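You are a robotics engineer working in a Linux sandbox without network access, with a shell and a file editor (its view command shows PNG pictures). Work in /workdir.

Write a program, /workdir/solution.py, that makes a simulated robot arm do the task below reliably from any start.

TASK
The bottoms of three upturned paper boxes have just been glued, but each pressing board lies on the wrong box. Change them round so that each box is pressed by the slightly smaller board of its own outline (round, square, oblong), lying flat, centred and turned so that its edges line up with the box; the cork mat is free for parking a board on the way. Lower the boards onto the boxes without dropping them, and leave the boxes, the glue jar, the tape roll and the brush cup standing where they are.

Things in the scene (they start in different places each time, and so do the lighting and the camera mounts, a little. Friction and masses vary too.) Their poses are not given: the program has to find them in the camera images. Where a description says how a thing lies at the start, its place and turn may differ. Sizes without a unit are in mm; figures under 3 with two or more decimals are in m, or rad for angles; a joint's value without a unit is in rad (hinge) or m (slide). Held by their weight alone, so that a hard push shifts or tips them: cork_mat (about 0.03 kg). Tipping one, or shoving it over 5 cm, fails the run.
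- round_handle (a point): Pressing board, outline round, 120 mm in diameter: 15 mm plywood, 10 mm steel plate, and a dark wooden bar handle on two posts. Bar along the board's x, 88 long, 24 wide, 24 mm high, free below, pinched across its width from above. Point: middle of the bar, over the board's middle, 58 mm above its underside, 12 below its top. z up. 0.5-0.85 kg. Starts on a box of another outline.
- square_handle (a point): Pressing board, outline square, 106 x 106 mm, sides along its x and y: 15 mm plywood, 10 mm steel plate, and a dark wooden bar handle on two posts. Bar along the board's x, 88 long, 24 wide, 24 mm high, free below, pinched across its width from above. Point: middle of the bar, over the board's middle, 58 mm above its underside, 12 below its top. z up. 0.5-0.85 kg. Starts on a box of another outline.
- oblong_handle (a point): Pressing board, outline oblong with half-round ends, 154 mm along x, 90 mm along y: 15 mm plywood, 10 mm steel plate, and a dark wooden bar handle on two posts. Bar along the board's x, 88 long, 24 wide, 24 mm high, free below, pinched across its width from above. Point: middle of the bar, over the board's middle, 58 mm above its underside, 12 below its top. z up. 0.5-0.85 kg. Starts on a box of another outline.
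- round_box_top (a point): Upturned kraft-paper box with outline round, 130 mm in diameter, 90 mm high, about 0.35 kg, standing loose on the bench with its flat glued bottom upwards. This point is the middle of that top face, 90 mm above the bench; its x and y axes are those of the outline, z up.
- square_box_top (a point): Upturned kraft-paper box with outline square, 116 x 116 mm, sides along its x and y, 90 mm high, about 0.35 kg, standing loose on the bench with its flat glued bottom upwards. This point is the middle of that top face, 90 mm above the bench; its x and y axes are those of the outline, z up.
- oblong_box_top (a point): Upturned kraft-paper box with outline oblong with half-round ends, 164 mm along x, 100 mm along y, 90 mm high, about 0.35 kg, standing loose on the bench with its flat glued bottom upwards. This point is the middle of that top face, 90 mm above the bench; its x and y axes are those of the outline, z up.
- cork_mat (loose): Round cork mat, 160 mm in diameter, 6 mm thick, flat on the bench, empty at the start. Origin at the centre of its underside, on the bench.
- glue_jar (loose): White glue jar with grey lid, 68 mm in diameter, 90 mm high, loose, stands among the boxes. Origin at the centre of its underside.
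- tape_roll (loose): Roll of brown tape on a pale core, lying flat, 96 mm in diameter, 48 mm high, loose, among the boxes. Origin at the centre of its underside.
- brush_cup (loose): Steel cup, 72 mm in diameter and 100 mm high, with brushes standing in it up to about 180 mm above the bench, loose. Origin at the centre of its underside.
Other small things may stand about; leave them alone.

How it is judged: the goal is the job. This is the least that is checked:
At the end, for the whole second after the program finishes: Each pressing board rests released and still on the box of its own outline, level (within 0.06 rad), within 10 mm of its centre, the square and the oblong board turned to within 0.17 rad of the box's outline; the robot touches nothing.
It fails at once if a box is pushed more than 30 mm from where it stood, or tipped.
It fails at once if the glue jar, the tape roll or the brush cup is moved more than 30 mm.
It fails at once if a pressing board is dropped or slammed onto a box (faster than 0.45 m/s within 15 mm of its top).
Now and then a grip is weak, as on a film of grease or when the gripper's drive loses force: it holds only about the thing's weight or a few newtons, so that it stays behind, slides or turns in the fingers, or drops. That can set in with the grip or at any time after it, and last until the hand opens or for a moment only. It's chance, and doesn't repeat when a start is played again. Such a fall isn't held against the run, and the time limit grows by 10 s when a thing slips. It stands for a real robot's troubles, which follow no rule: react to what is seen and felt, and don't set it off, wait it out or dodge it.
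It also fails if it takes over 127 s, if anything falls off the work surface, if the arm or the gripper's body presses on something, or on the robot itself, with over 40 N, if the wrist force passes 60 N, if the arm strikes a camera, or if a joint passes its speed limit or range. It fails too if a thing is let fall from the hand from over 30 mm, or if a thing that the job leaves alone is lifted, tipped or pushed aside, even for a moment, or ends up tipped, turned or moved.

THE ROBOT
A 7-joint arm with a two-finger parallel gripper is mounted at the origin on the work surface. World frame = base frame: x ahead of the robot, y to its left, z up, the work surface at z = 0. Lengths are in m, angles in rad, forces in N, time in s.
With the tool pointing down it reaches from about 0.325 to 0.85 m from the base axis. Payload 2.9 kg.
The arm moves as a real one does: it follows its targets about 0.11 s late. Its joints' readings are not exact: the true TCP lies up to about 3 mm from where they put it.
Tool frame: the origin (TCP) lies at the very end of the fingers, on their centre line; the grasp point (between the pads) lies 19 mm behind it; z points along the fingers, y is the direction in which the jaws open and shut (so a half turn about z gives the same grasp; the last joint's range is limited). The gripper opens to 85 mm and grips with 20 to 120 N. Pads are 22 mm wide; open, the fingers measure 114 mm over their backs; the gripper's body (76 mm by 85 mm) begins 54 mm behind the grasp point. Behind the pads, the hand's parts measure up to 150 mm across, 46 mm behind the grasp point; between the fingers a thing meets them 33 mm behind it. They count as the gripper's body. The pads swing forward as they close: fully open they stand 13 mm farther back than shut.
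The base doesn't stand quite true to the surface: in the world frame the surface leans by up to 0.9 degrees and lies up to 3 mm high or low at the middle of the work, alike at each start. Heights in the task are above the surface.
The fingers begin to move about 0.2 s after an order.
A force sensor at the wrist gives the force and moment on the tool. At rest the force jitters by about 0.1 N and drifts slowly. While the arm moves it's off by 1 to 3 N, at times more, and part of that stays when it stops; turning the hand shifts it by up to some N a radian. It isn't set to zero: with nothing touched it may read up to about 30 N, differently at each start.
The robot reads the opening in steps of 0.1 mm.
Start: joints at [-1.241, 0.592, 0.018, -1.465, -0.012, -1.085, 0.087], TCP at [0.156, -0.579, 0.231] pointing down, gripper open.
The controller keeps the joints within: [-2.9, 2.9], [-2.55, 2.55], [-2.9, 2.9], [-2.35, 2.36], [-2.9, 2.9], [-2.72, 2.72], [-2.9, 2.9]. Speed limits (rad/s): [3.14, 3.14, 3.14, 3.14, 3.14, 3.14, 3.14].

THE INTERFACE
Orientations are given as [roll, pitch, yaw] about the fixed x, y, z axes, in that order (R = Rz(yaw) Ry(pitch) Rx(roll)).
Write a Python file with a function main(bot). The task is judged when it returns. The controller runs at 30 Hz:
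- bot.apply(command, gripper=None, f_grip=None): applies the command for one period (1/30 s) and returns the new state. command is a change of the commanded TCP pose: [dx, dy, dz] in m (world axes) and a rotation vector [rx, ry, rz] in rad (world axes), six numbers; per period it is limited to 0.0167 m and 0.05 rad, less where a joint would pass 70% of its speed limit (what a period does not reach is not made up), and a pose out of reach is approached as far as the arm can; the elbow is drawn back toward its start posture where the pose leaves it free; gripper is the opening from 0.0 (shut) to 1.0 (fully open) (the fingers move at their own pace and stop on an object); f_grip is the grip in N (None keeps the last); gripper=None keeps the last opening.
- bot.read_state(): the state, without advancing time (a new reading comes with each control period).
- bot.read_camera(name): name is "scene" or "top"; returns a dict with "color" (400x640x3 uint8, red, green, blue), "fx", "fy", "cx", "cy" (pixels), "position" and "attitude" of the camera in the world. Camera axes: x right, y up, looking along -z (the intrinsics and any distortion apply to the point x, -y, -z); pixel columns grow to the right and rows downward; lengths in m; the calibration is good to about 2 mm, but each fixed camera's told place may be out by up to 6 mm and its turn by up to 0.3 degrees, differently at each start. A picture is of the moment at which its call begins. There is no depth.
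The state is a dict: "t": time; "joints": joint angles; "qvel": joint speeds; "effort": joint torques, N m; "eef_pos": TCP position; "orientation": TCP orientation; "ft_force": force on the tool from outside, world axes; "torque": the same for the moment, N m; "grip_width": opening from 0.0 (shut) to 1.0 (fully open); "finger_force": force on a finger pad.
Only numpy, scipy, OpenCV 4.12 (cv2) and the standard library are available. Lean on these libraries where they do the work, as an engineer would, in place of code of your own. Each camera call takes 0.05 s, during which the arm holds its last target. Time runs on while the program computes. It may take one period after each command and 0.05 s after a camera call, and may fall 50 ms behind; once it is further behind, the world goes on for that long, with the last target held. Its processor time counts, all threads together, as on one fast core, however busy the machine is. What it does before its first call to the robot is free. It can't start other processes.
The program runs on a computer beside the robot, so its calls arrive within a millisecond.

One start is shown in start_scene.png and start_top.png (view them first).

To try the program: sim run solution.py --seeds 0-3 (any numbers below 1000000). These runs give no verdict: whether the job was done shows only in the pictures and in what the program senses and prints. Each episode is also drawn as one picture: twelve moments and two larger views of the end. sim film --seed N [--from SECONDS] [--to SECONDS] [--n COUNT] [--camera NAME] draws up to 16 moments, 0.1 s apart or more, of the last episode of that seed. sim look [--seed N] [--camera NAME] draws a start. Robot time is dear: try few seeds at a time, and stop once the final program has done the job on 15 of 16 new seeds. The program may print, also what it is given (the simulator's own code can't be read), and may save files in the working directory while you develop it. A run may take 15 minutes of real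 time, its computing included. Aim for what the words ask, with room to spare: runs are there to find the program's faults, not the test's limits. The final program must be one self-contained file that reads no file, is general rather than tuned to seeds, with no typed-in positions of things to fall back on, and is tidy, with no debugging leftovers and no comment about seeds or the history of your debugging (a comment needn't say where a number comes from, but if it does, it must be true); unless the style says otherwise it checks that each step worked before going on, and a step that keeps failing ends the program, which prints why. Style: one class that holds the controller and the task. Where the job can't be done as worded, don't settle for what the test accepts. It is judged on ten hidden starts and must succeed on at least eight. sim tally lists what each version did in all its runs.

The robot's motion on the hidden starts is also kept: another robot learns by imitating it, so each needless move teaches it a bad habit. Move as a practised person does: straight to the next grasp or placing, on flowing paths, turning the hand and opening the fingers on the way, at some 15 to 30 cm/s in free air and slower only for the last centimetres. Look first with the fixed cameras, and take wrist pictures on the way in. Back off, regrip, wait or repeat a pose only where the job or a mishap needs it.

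View /workdir/start_scene.png

View /workdir/start_top.png

```bash
cd /workdir; ls -la; sim --help; sim run --help; sim look --help; nproc; python3 -V
```

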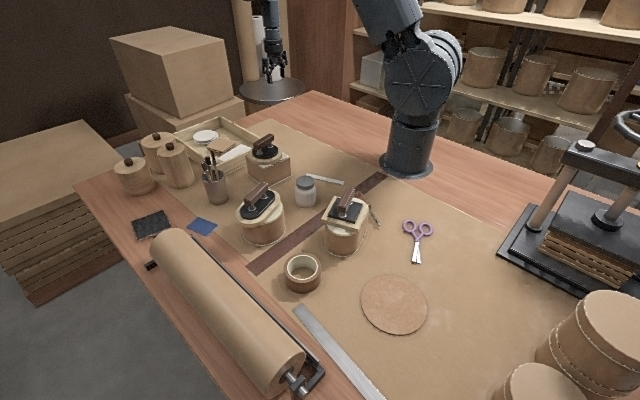

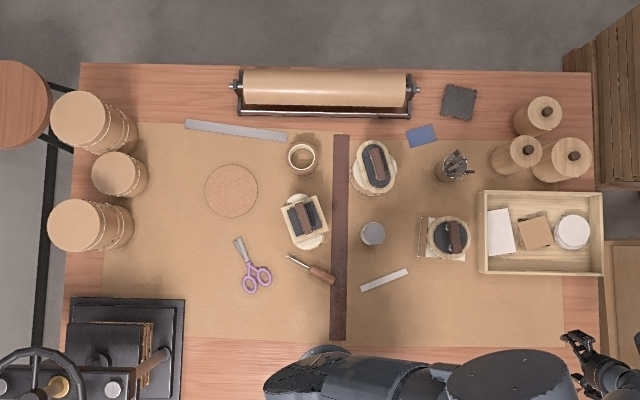

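```text
total 736
drwxr-xr-x  3 agent agent   4096 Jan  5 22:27 .
drwxr-xr-x 23 root  root    4096 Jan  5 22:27 ..
drwxr-xr-x  2 agent agent   4096 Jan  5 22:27 pics
-rw-r--r--  1 agent agent 389565 Jan  1  1970 start_scene.png
-rw-r--r--  1 agent agent 345293 Jan  1  1970 start_top.png
usage: sim [-h] {run,look,film,tally} ...

positional arguments:
  {run,look,film,tally}

options:
  -h, --help            show this help message and exit
usage: sim run [-h] [--seeds SEEDS] [--film] program

positional arguments:
  program

options:
  -h, --help     show this help message and exit
  --seeds SEEDS
  --film
usage: sim look [-h] [--seed SEED] [--camera CAMERA]

options:
  -h, --help       show this help message and exit
  --seed SEED
  --camera CAMERA
4
Python 3.13.15
```

```bash
cd /workdir; mkdir -p data; cat > grab.py <<'E'
import pickle, time, numpy as np, os
def main(bot):
    s=bot.read_state()
    d={'state':s,'top':[bot.read_camera('top') for _ in range(3)],'scene':[bot.read_camera('scene') for _ in range(3)]}
    print(s)
    for c in ('top','scene'): print({k:v for k,v in d[c][0].items() if k!='color'})
    n='data/g_%.5f.pkl'%d['top'][0]['position'][0]
    pickle.dump(d,open(n,'wb')); print(n, os.getcwd())
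E
time sim run grab.py --seeds 0-3; sim look --seed 5; sim look --seed 5 --camera top; ls -la pics data; sim tally
```

```text
seed 0: ran (1.6 s)
  peaks (forces smoothed over 0.04 s; joint_speed as a share of its limit): {'wrist_N': 0.32, 'joint_speed': 0.0}
  printed:
    {'t': 0.0, 'joints': array([-1.24146559,  0.6020036 ,  0.01999157, -1.46462508, -0.01051244,
           -1.08488903,  0.08722271]), 'qvel': array([-0.01019688, -0.00542908, -0.00921367,  0.0021491 , -0.0007258 ,
            0.00439801,  0.00013128]), 'effort': array([ 1.99616601e-01, -8.29730709e+01, -7.07010258e+00,  3.90413479e+01,
           -1.75435912e+00, -1.55086611e-01,  5.45449983e-02]), 'eef_pos': array([ 0.15670857, -0.57794688,  0.22509776]), 'orientation': array([-3.14038055,  0.00994168, -1.30720632]), 'ft_force': array([ 2.43918197,  4.40333376, -7.35741786]), 'torque': array([ 0.1467707 , -0.01355836,  0.03914964]), 'finger_force': 0.0, 'grip_width': 0.9999765807962527}
    {'fx': 410.1984536060972, 'fy': 410.1984536060972, 'cx': 324.3990734808212, 'cy': 201.55463532021318, 'position': array([0.40459662, 0.01461691, 1.24470448]), 'attitude': array([ 0.09698188, -0.00956189, -1.57815431])}
    {'fx': 312.5939491074458, 'fy': 312.5939491074458, 'cx': 318.66104502887765, 'cy': 197.42760027377585, 'position': array([0.95410484, 0.45317736, 0.69884266]), 'attitude': array([ 8.10226881e-01, -1.26077149e-03,  2.33699537e+00])}
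    data/g_0.40460.pkl /workdir
seed 1: ran (1.6 s)
  peaks (forces smoothed over 0.04 s; joint_speed as a share of its limit): {'wrist_N': 0.32, 'joint_speed': 0.0}
  printed:
    {'t': 0.0, 'joints': array([-1.24145125,  0.60201674,  0.01997158, -1.46463934, -0.01050839,
           -1.08485111,  0.08719437]), 'qvel': array([-0.00986268, -0.00458034, -0.0048534 ,  0.0041262 , -0.00043893,
            0.00266326,  0.00078603]), 'effort': array([ 2.07559779e-01, -8.29139661e+01, -7.04168876e+00,  3.91117055e+01,
           -1.70170932e+00, -1.32386233e-01,  5.36195763e-02]), 'eef_pos': array([ 0.15670777, -0.57794895,  0.22508674]), 'orientation': array([-3.14038675,  0.00993077, -1.30718203]), 'ft_force': array([ 0.57705339, -4.40086652, -1.90268791]), 'torque': array([ 0.01064259, -0.01028125,  0.01404984]), 'finger_force': 0.0, 'grip_width': 0.9999765807962527}
    {'fx': 410.1984536060972, 'fy': 410.1984536060972, 'cx': 324.3990734808212, 'cy': 201.55463532021318, 'position': array([0.38704768, 0.02534788, 1.26564771]), 'attitude': array([ 0.10659791, -0.004659  , -1.59089332])}
    {'fx': 312.5939491074458, 'fy': 312.5939491074458, 'cx': 318.66104502887765, 'cy': 197.42760027377585, 'position': array([0.9569765 , 0.43147476, 0.6606365 ]), 'attitude': array([8.21502078e-01, 7.75025579e-04, 2.29683690e+00])}
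    data/g_0.38705.pkl /workdir
seed 2: ran (1.6 s)
  peaks (forces smoothed over 0.04 s; joint_speed as a share of its limit): {'wrist_N': 0.32, 'joint_speed': 0.0}
  printed:
    {'t': 0.0, 'joints': array([-1.24143196,  0.60201723,  0.0199808 , -1.46462641, -0.01052399,
           -1.08483961,  0.08720392]), 'qvel': array([-6.48682492e-03, -3.66848778e-03, -5.95133477e-03,  4.82967754e-04,
           -7.21051850e-04,  1.49713999e-03,  7.95780826e-05]), 'effort': array([ 1.98550328e-01, -8.29682176e+01, -7.13002553e+00,  3.90407032e+01,
           -1.73816673e+00, -1.51075254e-01, -9.38616953e-03]), 'eef_pos': array([ 0.15672358, -0.57795797,  0.22509076]), 'orientation': array([-3.14039327,  0.00990606, -1.30715751]), 'ft_force': array([-0.18491731, -1.51006912, -6.36797153]), 'torque': array([ 0.02860256, -0.09438727,  0.02050674]), 'finger_force': 0.0, 'grip_width': 0.9999765807962527}
    {'fx': 410.1984536060972, 'fy': 410.1984536060972, 'cx': 324.3990734808212, 'cy': 201.55463532021318, 'position': array([0.39846633, 0.04234284, 1.27085241]), 'attitude': array([ 0.10147599, -0.03374066, -1.55628792])}
    {'fx': 312.5939491074458, 'fy': 312.5939491074458, 'cx': 318.66104502887765, 'cy': 197.42760027377585, 'position': array([0.97344224, 0.45922691, 0.68460536]), 'attitude': array([0.82999888, 0.02506207, 2.33090635])}
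    data/g_0.39847.pkl /workdir
seed 3: ran (1.6 s)
  peaks (forces smoothed over 0.04 s; joint_speed as a share of its limit): {'wrist_N': 0.32, 'joint_speed': 0.0}
  printed:
    {'t': 0.0, 'joints': array([-1.24144586,  0.60201465,  0.01996648, -1.46462804, -0.0104891 ,
           -1.08485867,  0.08720844]), 'qvel': array([-0.00767977, -0.00321744, -0.00777194,  0.00101508, -0.00182828,
           -0.00046205, -0.00021846]), 'effort': array([ 2.58557089e-01, -8.29429778e+01, -7.09916757e+00,  3.89867256e+01,
           -1.73970335e+00, -1.16769354e-01,  6.59549974e-02]), 'eef_pos': array([ 0.15671459, -0.57794911,  0.22509093]), 'orientation': array([-3.14037246,  0.00992627, -1.30720407]), 'ft_force': array([2.14012807, 0.12984333, 0.47028166]), 'torque': array([-0.00387484, -0.03020013,  0.01359131]), 'finger_force': 0.0, 'grip_width': 0.9999765807962527}
    {'fx': 410.1984536060972, 'fy': 410.1984536060972, 'cx': 324.3990734808212, 'cy': 201.55463532021318, 'position': array([0.41149403, 0.02555203, 1.27191605]), 'attitude': array([ 7.16085255e-02,  9.15323954e-04, -1.54740281e+00])}
    {'fx': 312.5939491074458, 'fy': 312.5939491074458, 'cx': 318.66104502887765, 'cy': 197.42760027377585, 'position': array([0.97266335, 0.44379623, 0.68599509]), 'attitude': array([0.82010676, 0.01345513, 2.3221839 ])}
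    data/g_0.41149.pkl /workdir
4 run
picture: /workdir/pics/look_1.png
picture: /workdir/pics/look_2.png
data:
total 18024
drwxr-xr-x 2 agent agent    4096 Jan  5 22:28 .
drwxr-xr-x 4 agent agent    4096 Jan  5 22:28 ..
-rw-r--r-- 1 agent agent 4610090 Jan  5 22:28 g_0.38705.pkl
-rw-r--r-- 1 agent agent 4610090 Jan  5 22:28 g_0.39847.pkl
-rw-r--r-- 1 agent agent 4610090 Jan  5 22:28 g_0.40460.pkl
-rw-r--r-- 1 agent agent 4610090 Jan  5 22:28 g_0.41149.pkl

pics:
total 736
drwxr-xr-x 2 agent agent   4096 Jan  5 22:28 .
drwxr-xr-x 4 agent agent   4096 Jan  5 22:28 ..
-rw-r--r-- 1 agent agent 390244 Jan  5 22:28 look_1.png
-rw-r--r-- 1 agent agent 350297 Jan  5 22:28 look_2.png
version 1, grab.py: 4 runs, on seeds 0-3; peak wrist force 0 N, highest fall 0 mm, largest shift of a thing to be left alone 0 mm
The program as it stands hasn't run.

real	0m4.640s
user	0m0.021s
sys	0m0.004s
```

```bash
cd /workdir; sim run grab.py --seeds 4-11 | grep -E "data/|^seed" ; cat > v.py <<'E'
import pickle,glob,os,cv2,numpy as np
fs=sorted(glob.glob('data/g_*.pkl'),key=os.path.getmtime)
print(fs)
E
python3 v.py
```

```text
seed 4: ran (1.6 s)
    data/g_0.38810.pkl /workdir
seed 5: ran (1.6 s)
    data/g_0.39702.pkl /workdir
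seed 6: ran (1.6 s)
    data/g_0.42418.pkl /workdir
seed 7: ran (1.6 s)
    data/g_0.38388.pkl /workdir
seed 8: ran (1.6 s)
    data/g_0.41901.pkl /workdir
seed 9: ran (1.6 s)
    data/g_0.39740.pkl /workdir
seed 10: ran (1.6 s)
    data/g_0.42383.pkl /workdir
seed 11: ran (1.6 s)
    data/g_0.39399.pkl /workdir
['data/g_0.41149.pkl', 'data/g_0.39847.pkl', 'data/g_0.38705.pkl', 'data/g_0.40460.pkl', 'data/g_0.39702.pkl', 'data/g_0.38810.pkl', 'data/g_0.42418.pkl', 'data/g_0.38388.pkl', 'data/g_0.41901.pkl', 'data/g_0.42383.pkl', 'data/g_0.39740.pkl', 'data/g_0.39399.pkl']
```

```bash
cd /workdir; i=0; for p in 40460 38705 39847 41149 38810 39702 42418 38388 41901 39740 42383 39399; do mv data/g_0.$p.pkl data/s$i.pkl; i=$((i+1)); done
cat > v.py <<'E'
import pickle,cv2,numpy as np
D=[pickle.load(open(f'data/s{i}.pkl','rb')) for i in range(12)]
for c,(a,b,x,y) in {'top':(80,330,150,530),'scene':(100,350,150,530)}.items():
    ims=[cv2.resize(d[c][0]['color'][a:b,x:y,::-1],None,fx=1.6,fy=1.6,interpolation=cv2.INTER_CUBIC) for d in D]
    cv2.imwrite(f'pics/all_{c}.png',np.vstack([np.hstack(ims[i:i+3]) for i in range(0,12,3)]))
d=D[0]
print(np.std(d['top'][0]['color'].astype(float)-d['top'][1]['color']))
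f=lambda c,a,b,x,y: cv2.resize(np.mean([k['color'] for k in d[c]],0)[a:b,x:y,::-1].astype(np.uint8),None,fx=6,fy=6,interpolation=cv2.INTER_CUBIC)
cv2.imwrite('pics/z.png',np.vstack([f('top',125,275,260,490),f('scene',120,270,180,410)]))
E
python3 v.py
```

View /workdir/pics/all_top.png

View /workdir/pics/all_scene.png

View /workdir/pics/z.png

```text
2.21211863686169
```

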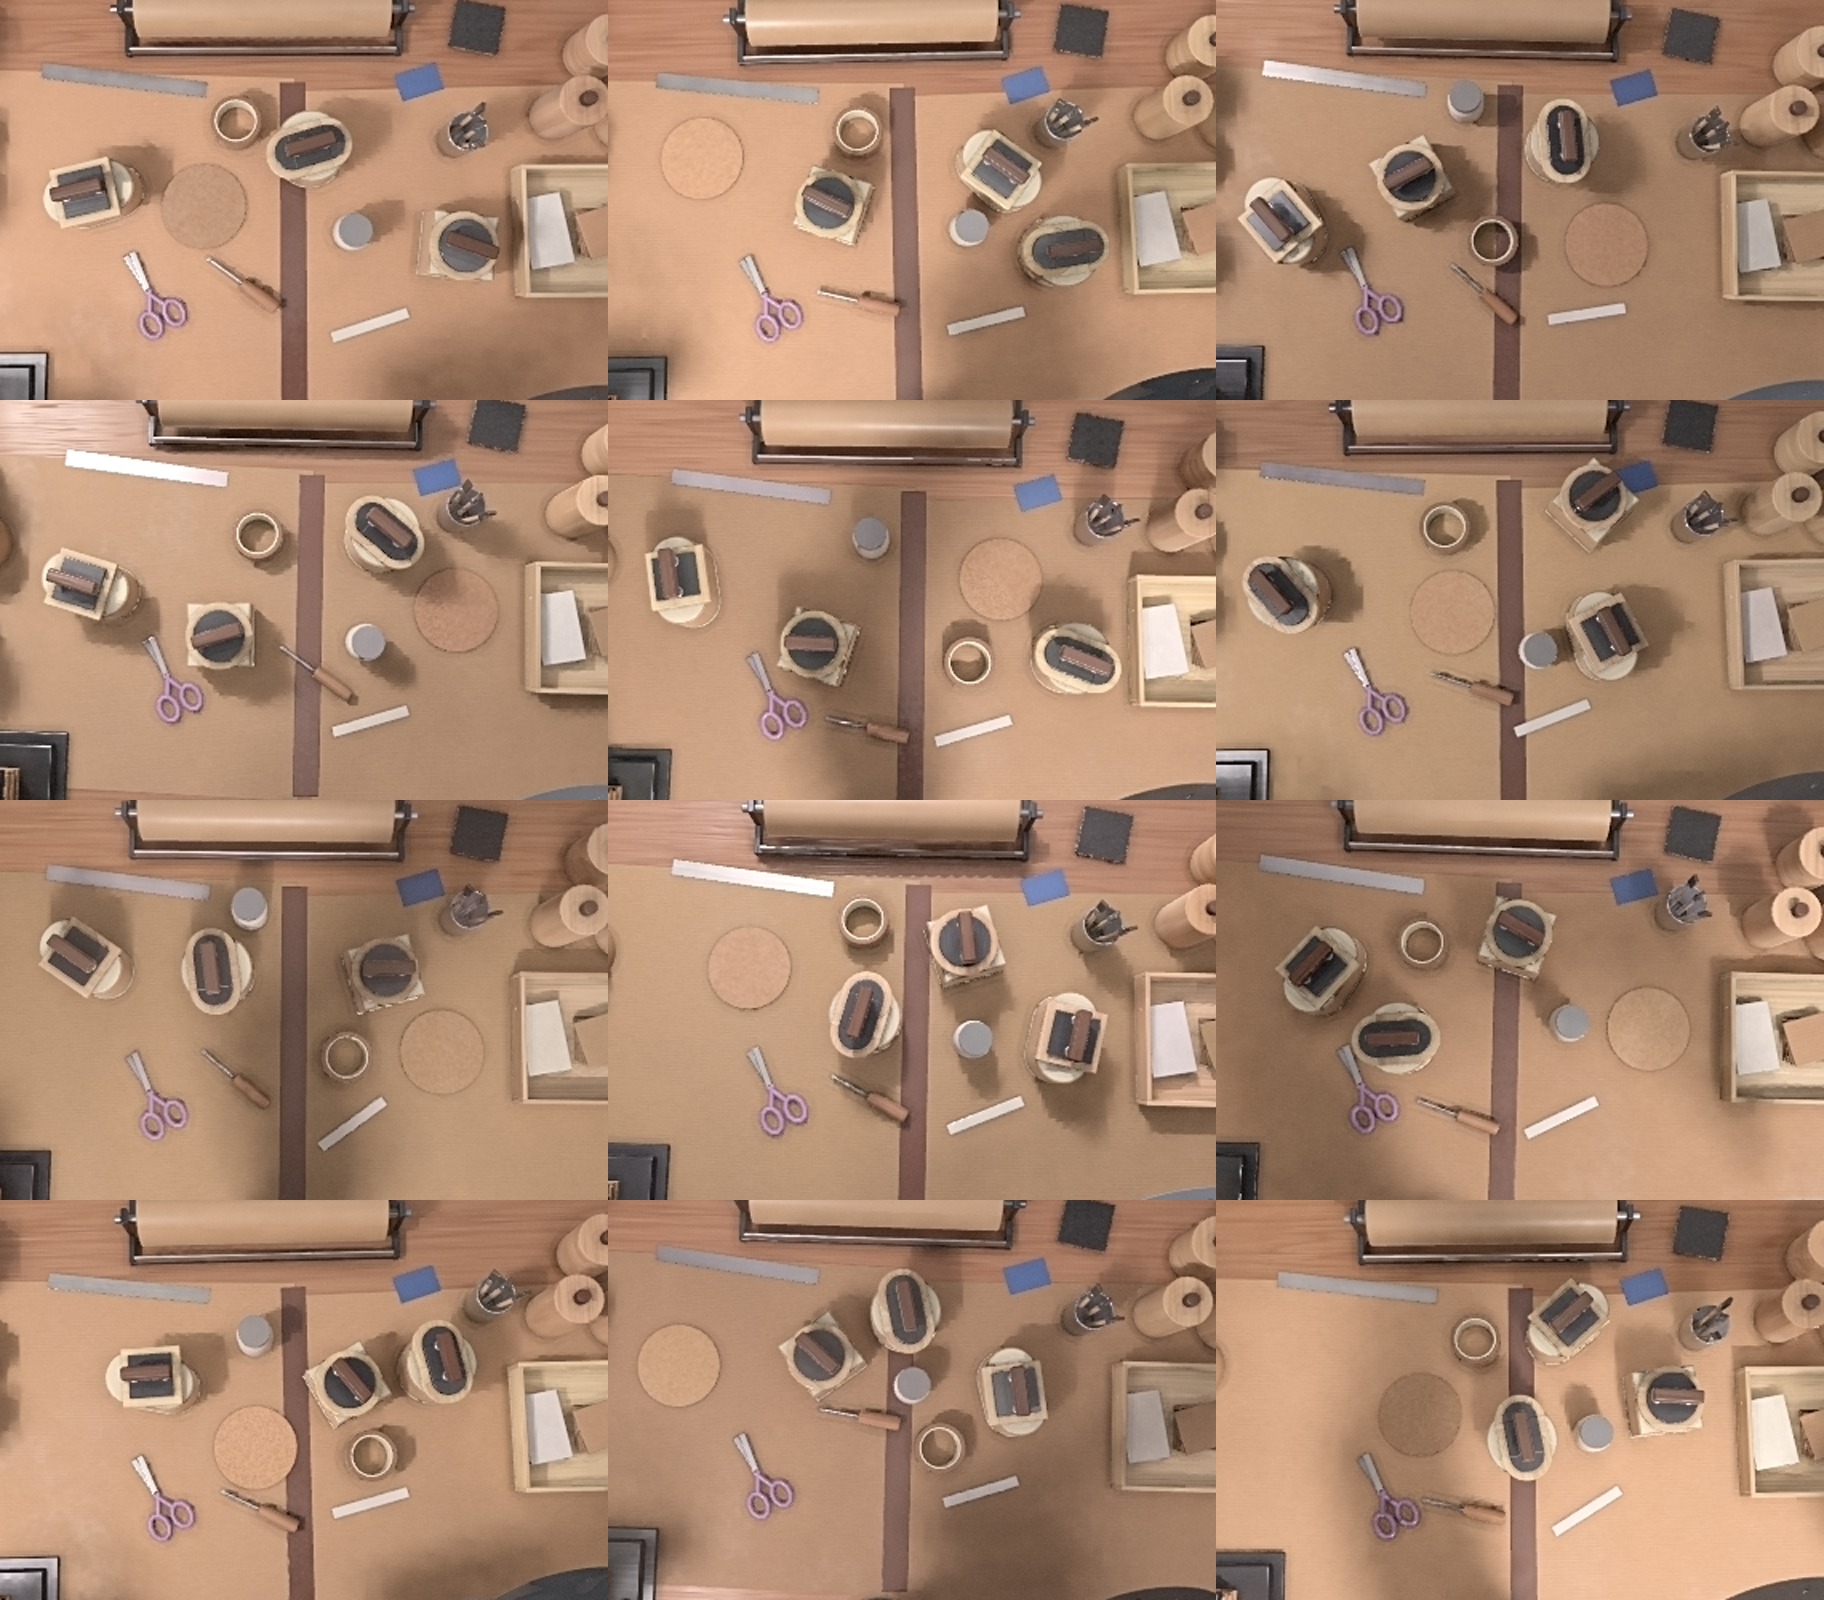

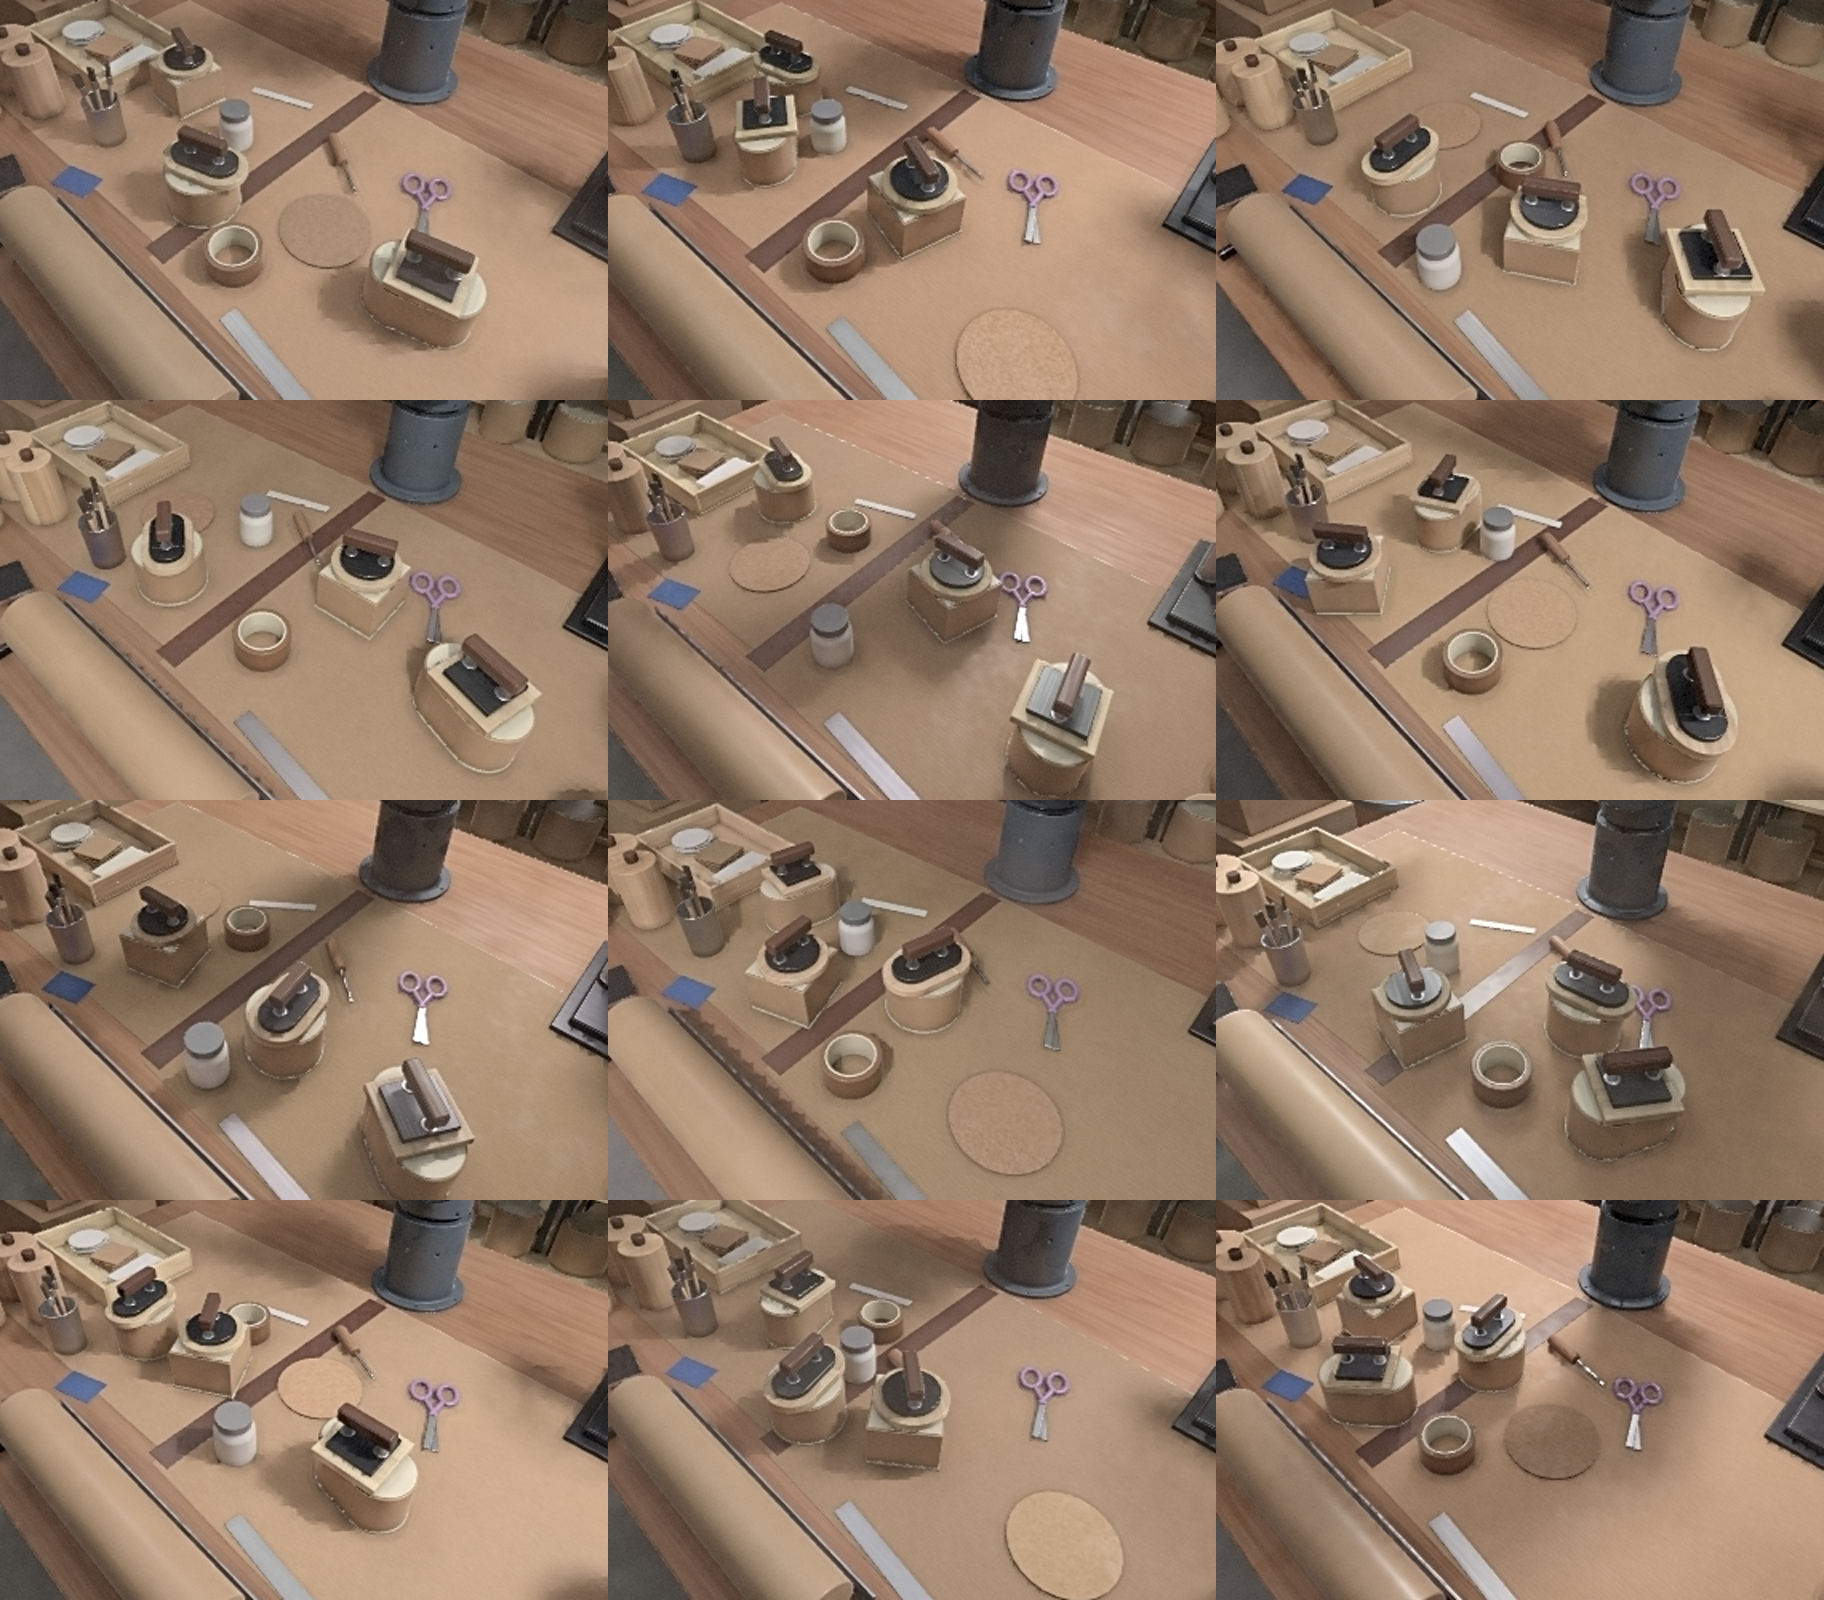

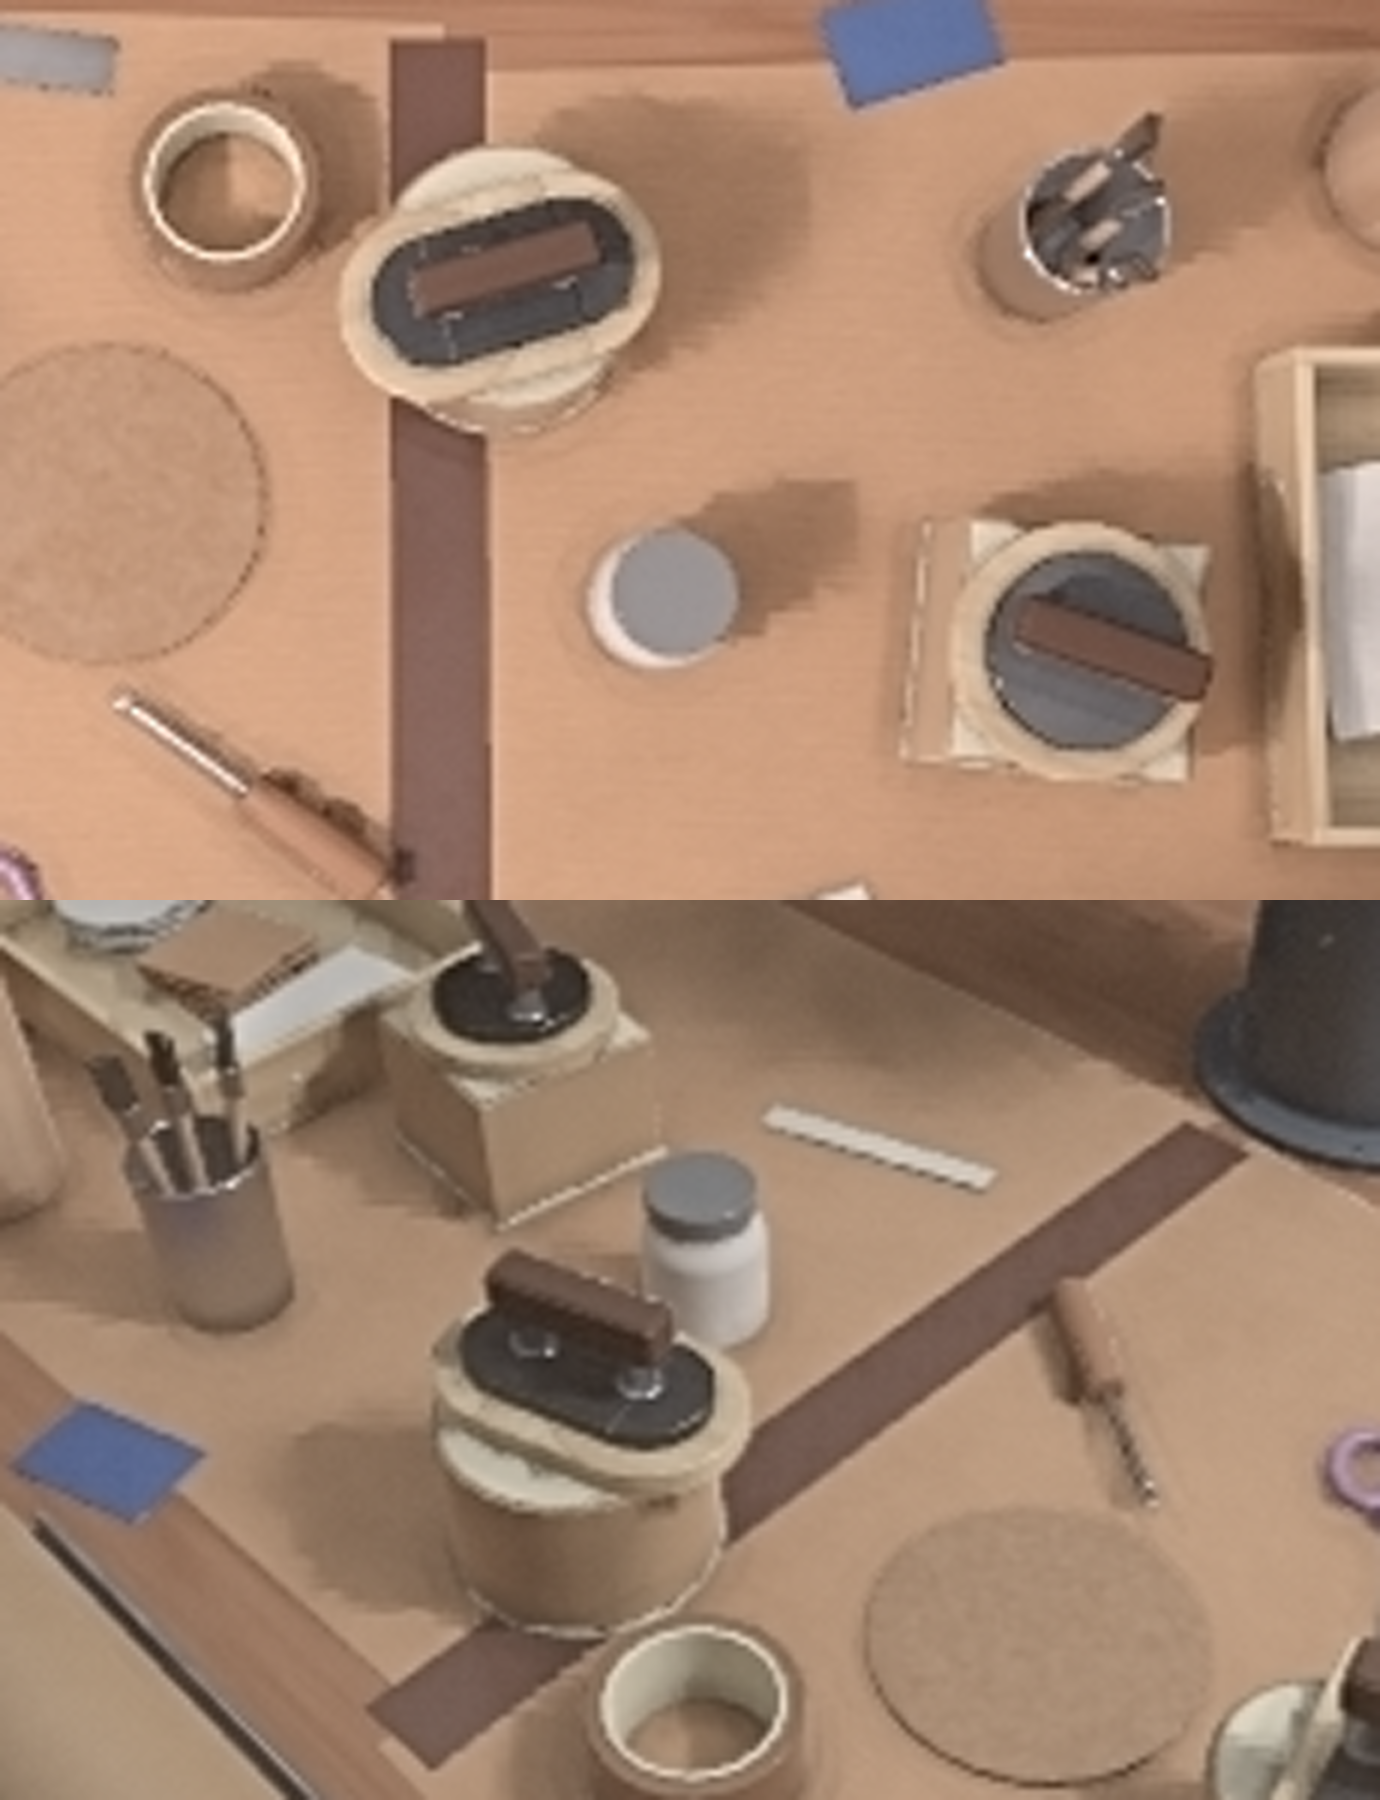

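```bash
cd /workdir; cat > v.py <<'E'
import pickle,cv2,numpy as np
D=[pickle.load(open(f'data/s{i}.pkl','rb')) for i in range(12)]
rows=[]
for s,c,(a,b,x,y) in [(1,'top',(130,280,170,480)),(6,'top',(130,280,170,480)),(8,'scene',(150,330,200,510)),(11,'scene',(110,280,200,510))]:
    im=np.mean([k['color'] for k in D[s][c]],0)[a:b,x:y]
    L=np.log(im+8)
    f1=(L[...,1]-L[...,0]+.35)*650
    f2=(L[...,1]-L[...,2])*600+20
    g=lambda f: np.repeat(np.clip(f,0,255)[...,None],3,2)
    rows.append(np.hstack([im[...,::-1],g(f1),g(f2)]))
cv2.imwrite('pics/z.png',cv2.resize(np.vstack(rows).astype(np.uint8),None,fx=2,fy=2,interpolation=cv2.INTER_NEAREST))
f=lambda s,c,a,x: cv2.resize(np.mean([k['color'] for k in D[s][c]],0)[a:a+100,x:x+100,::-1].astype(np.uint8),None,fx=8,fy=8,interpolation=cv2.INTER_NEAREST)
cv2.imwrite('pics/z2.png',np.vstack([np.hstack([f(3,'scene',240,400),f(2,'scene',195,305)]),np.hstack([f(3,'top',145,160),f(2,'top',140,220)])]))
E
python3 v.py
```

View /workdir/pics/z.png

View /workdir/pics/z2.png

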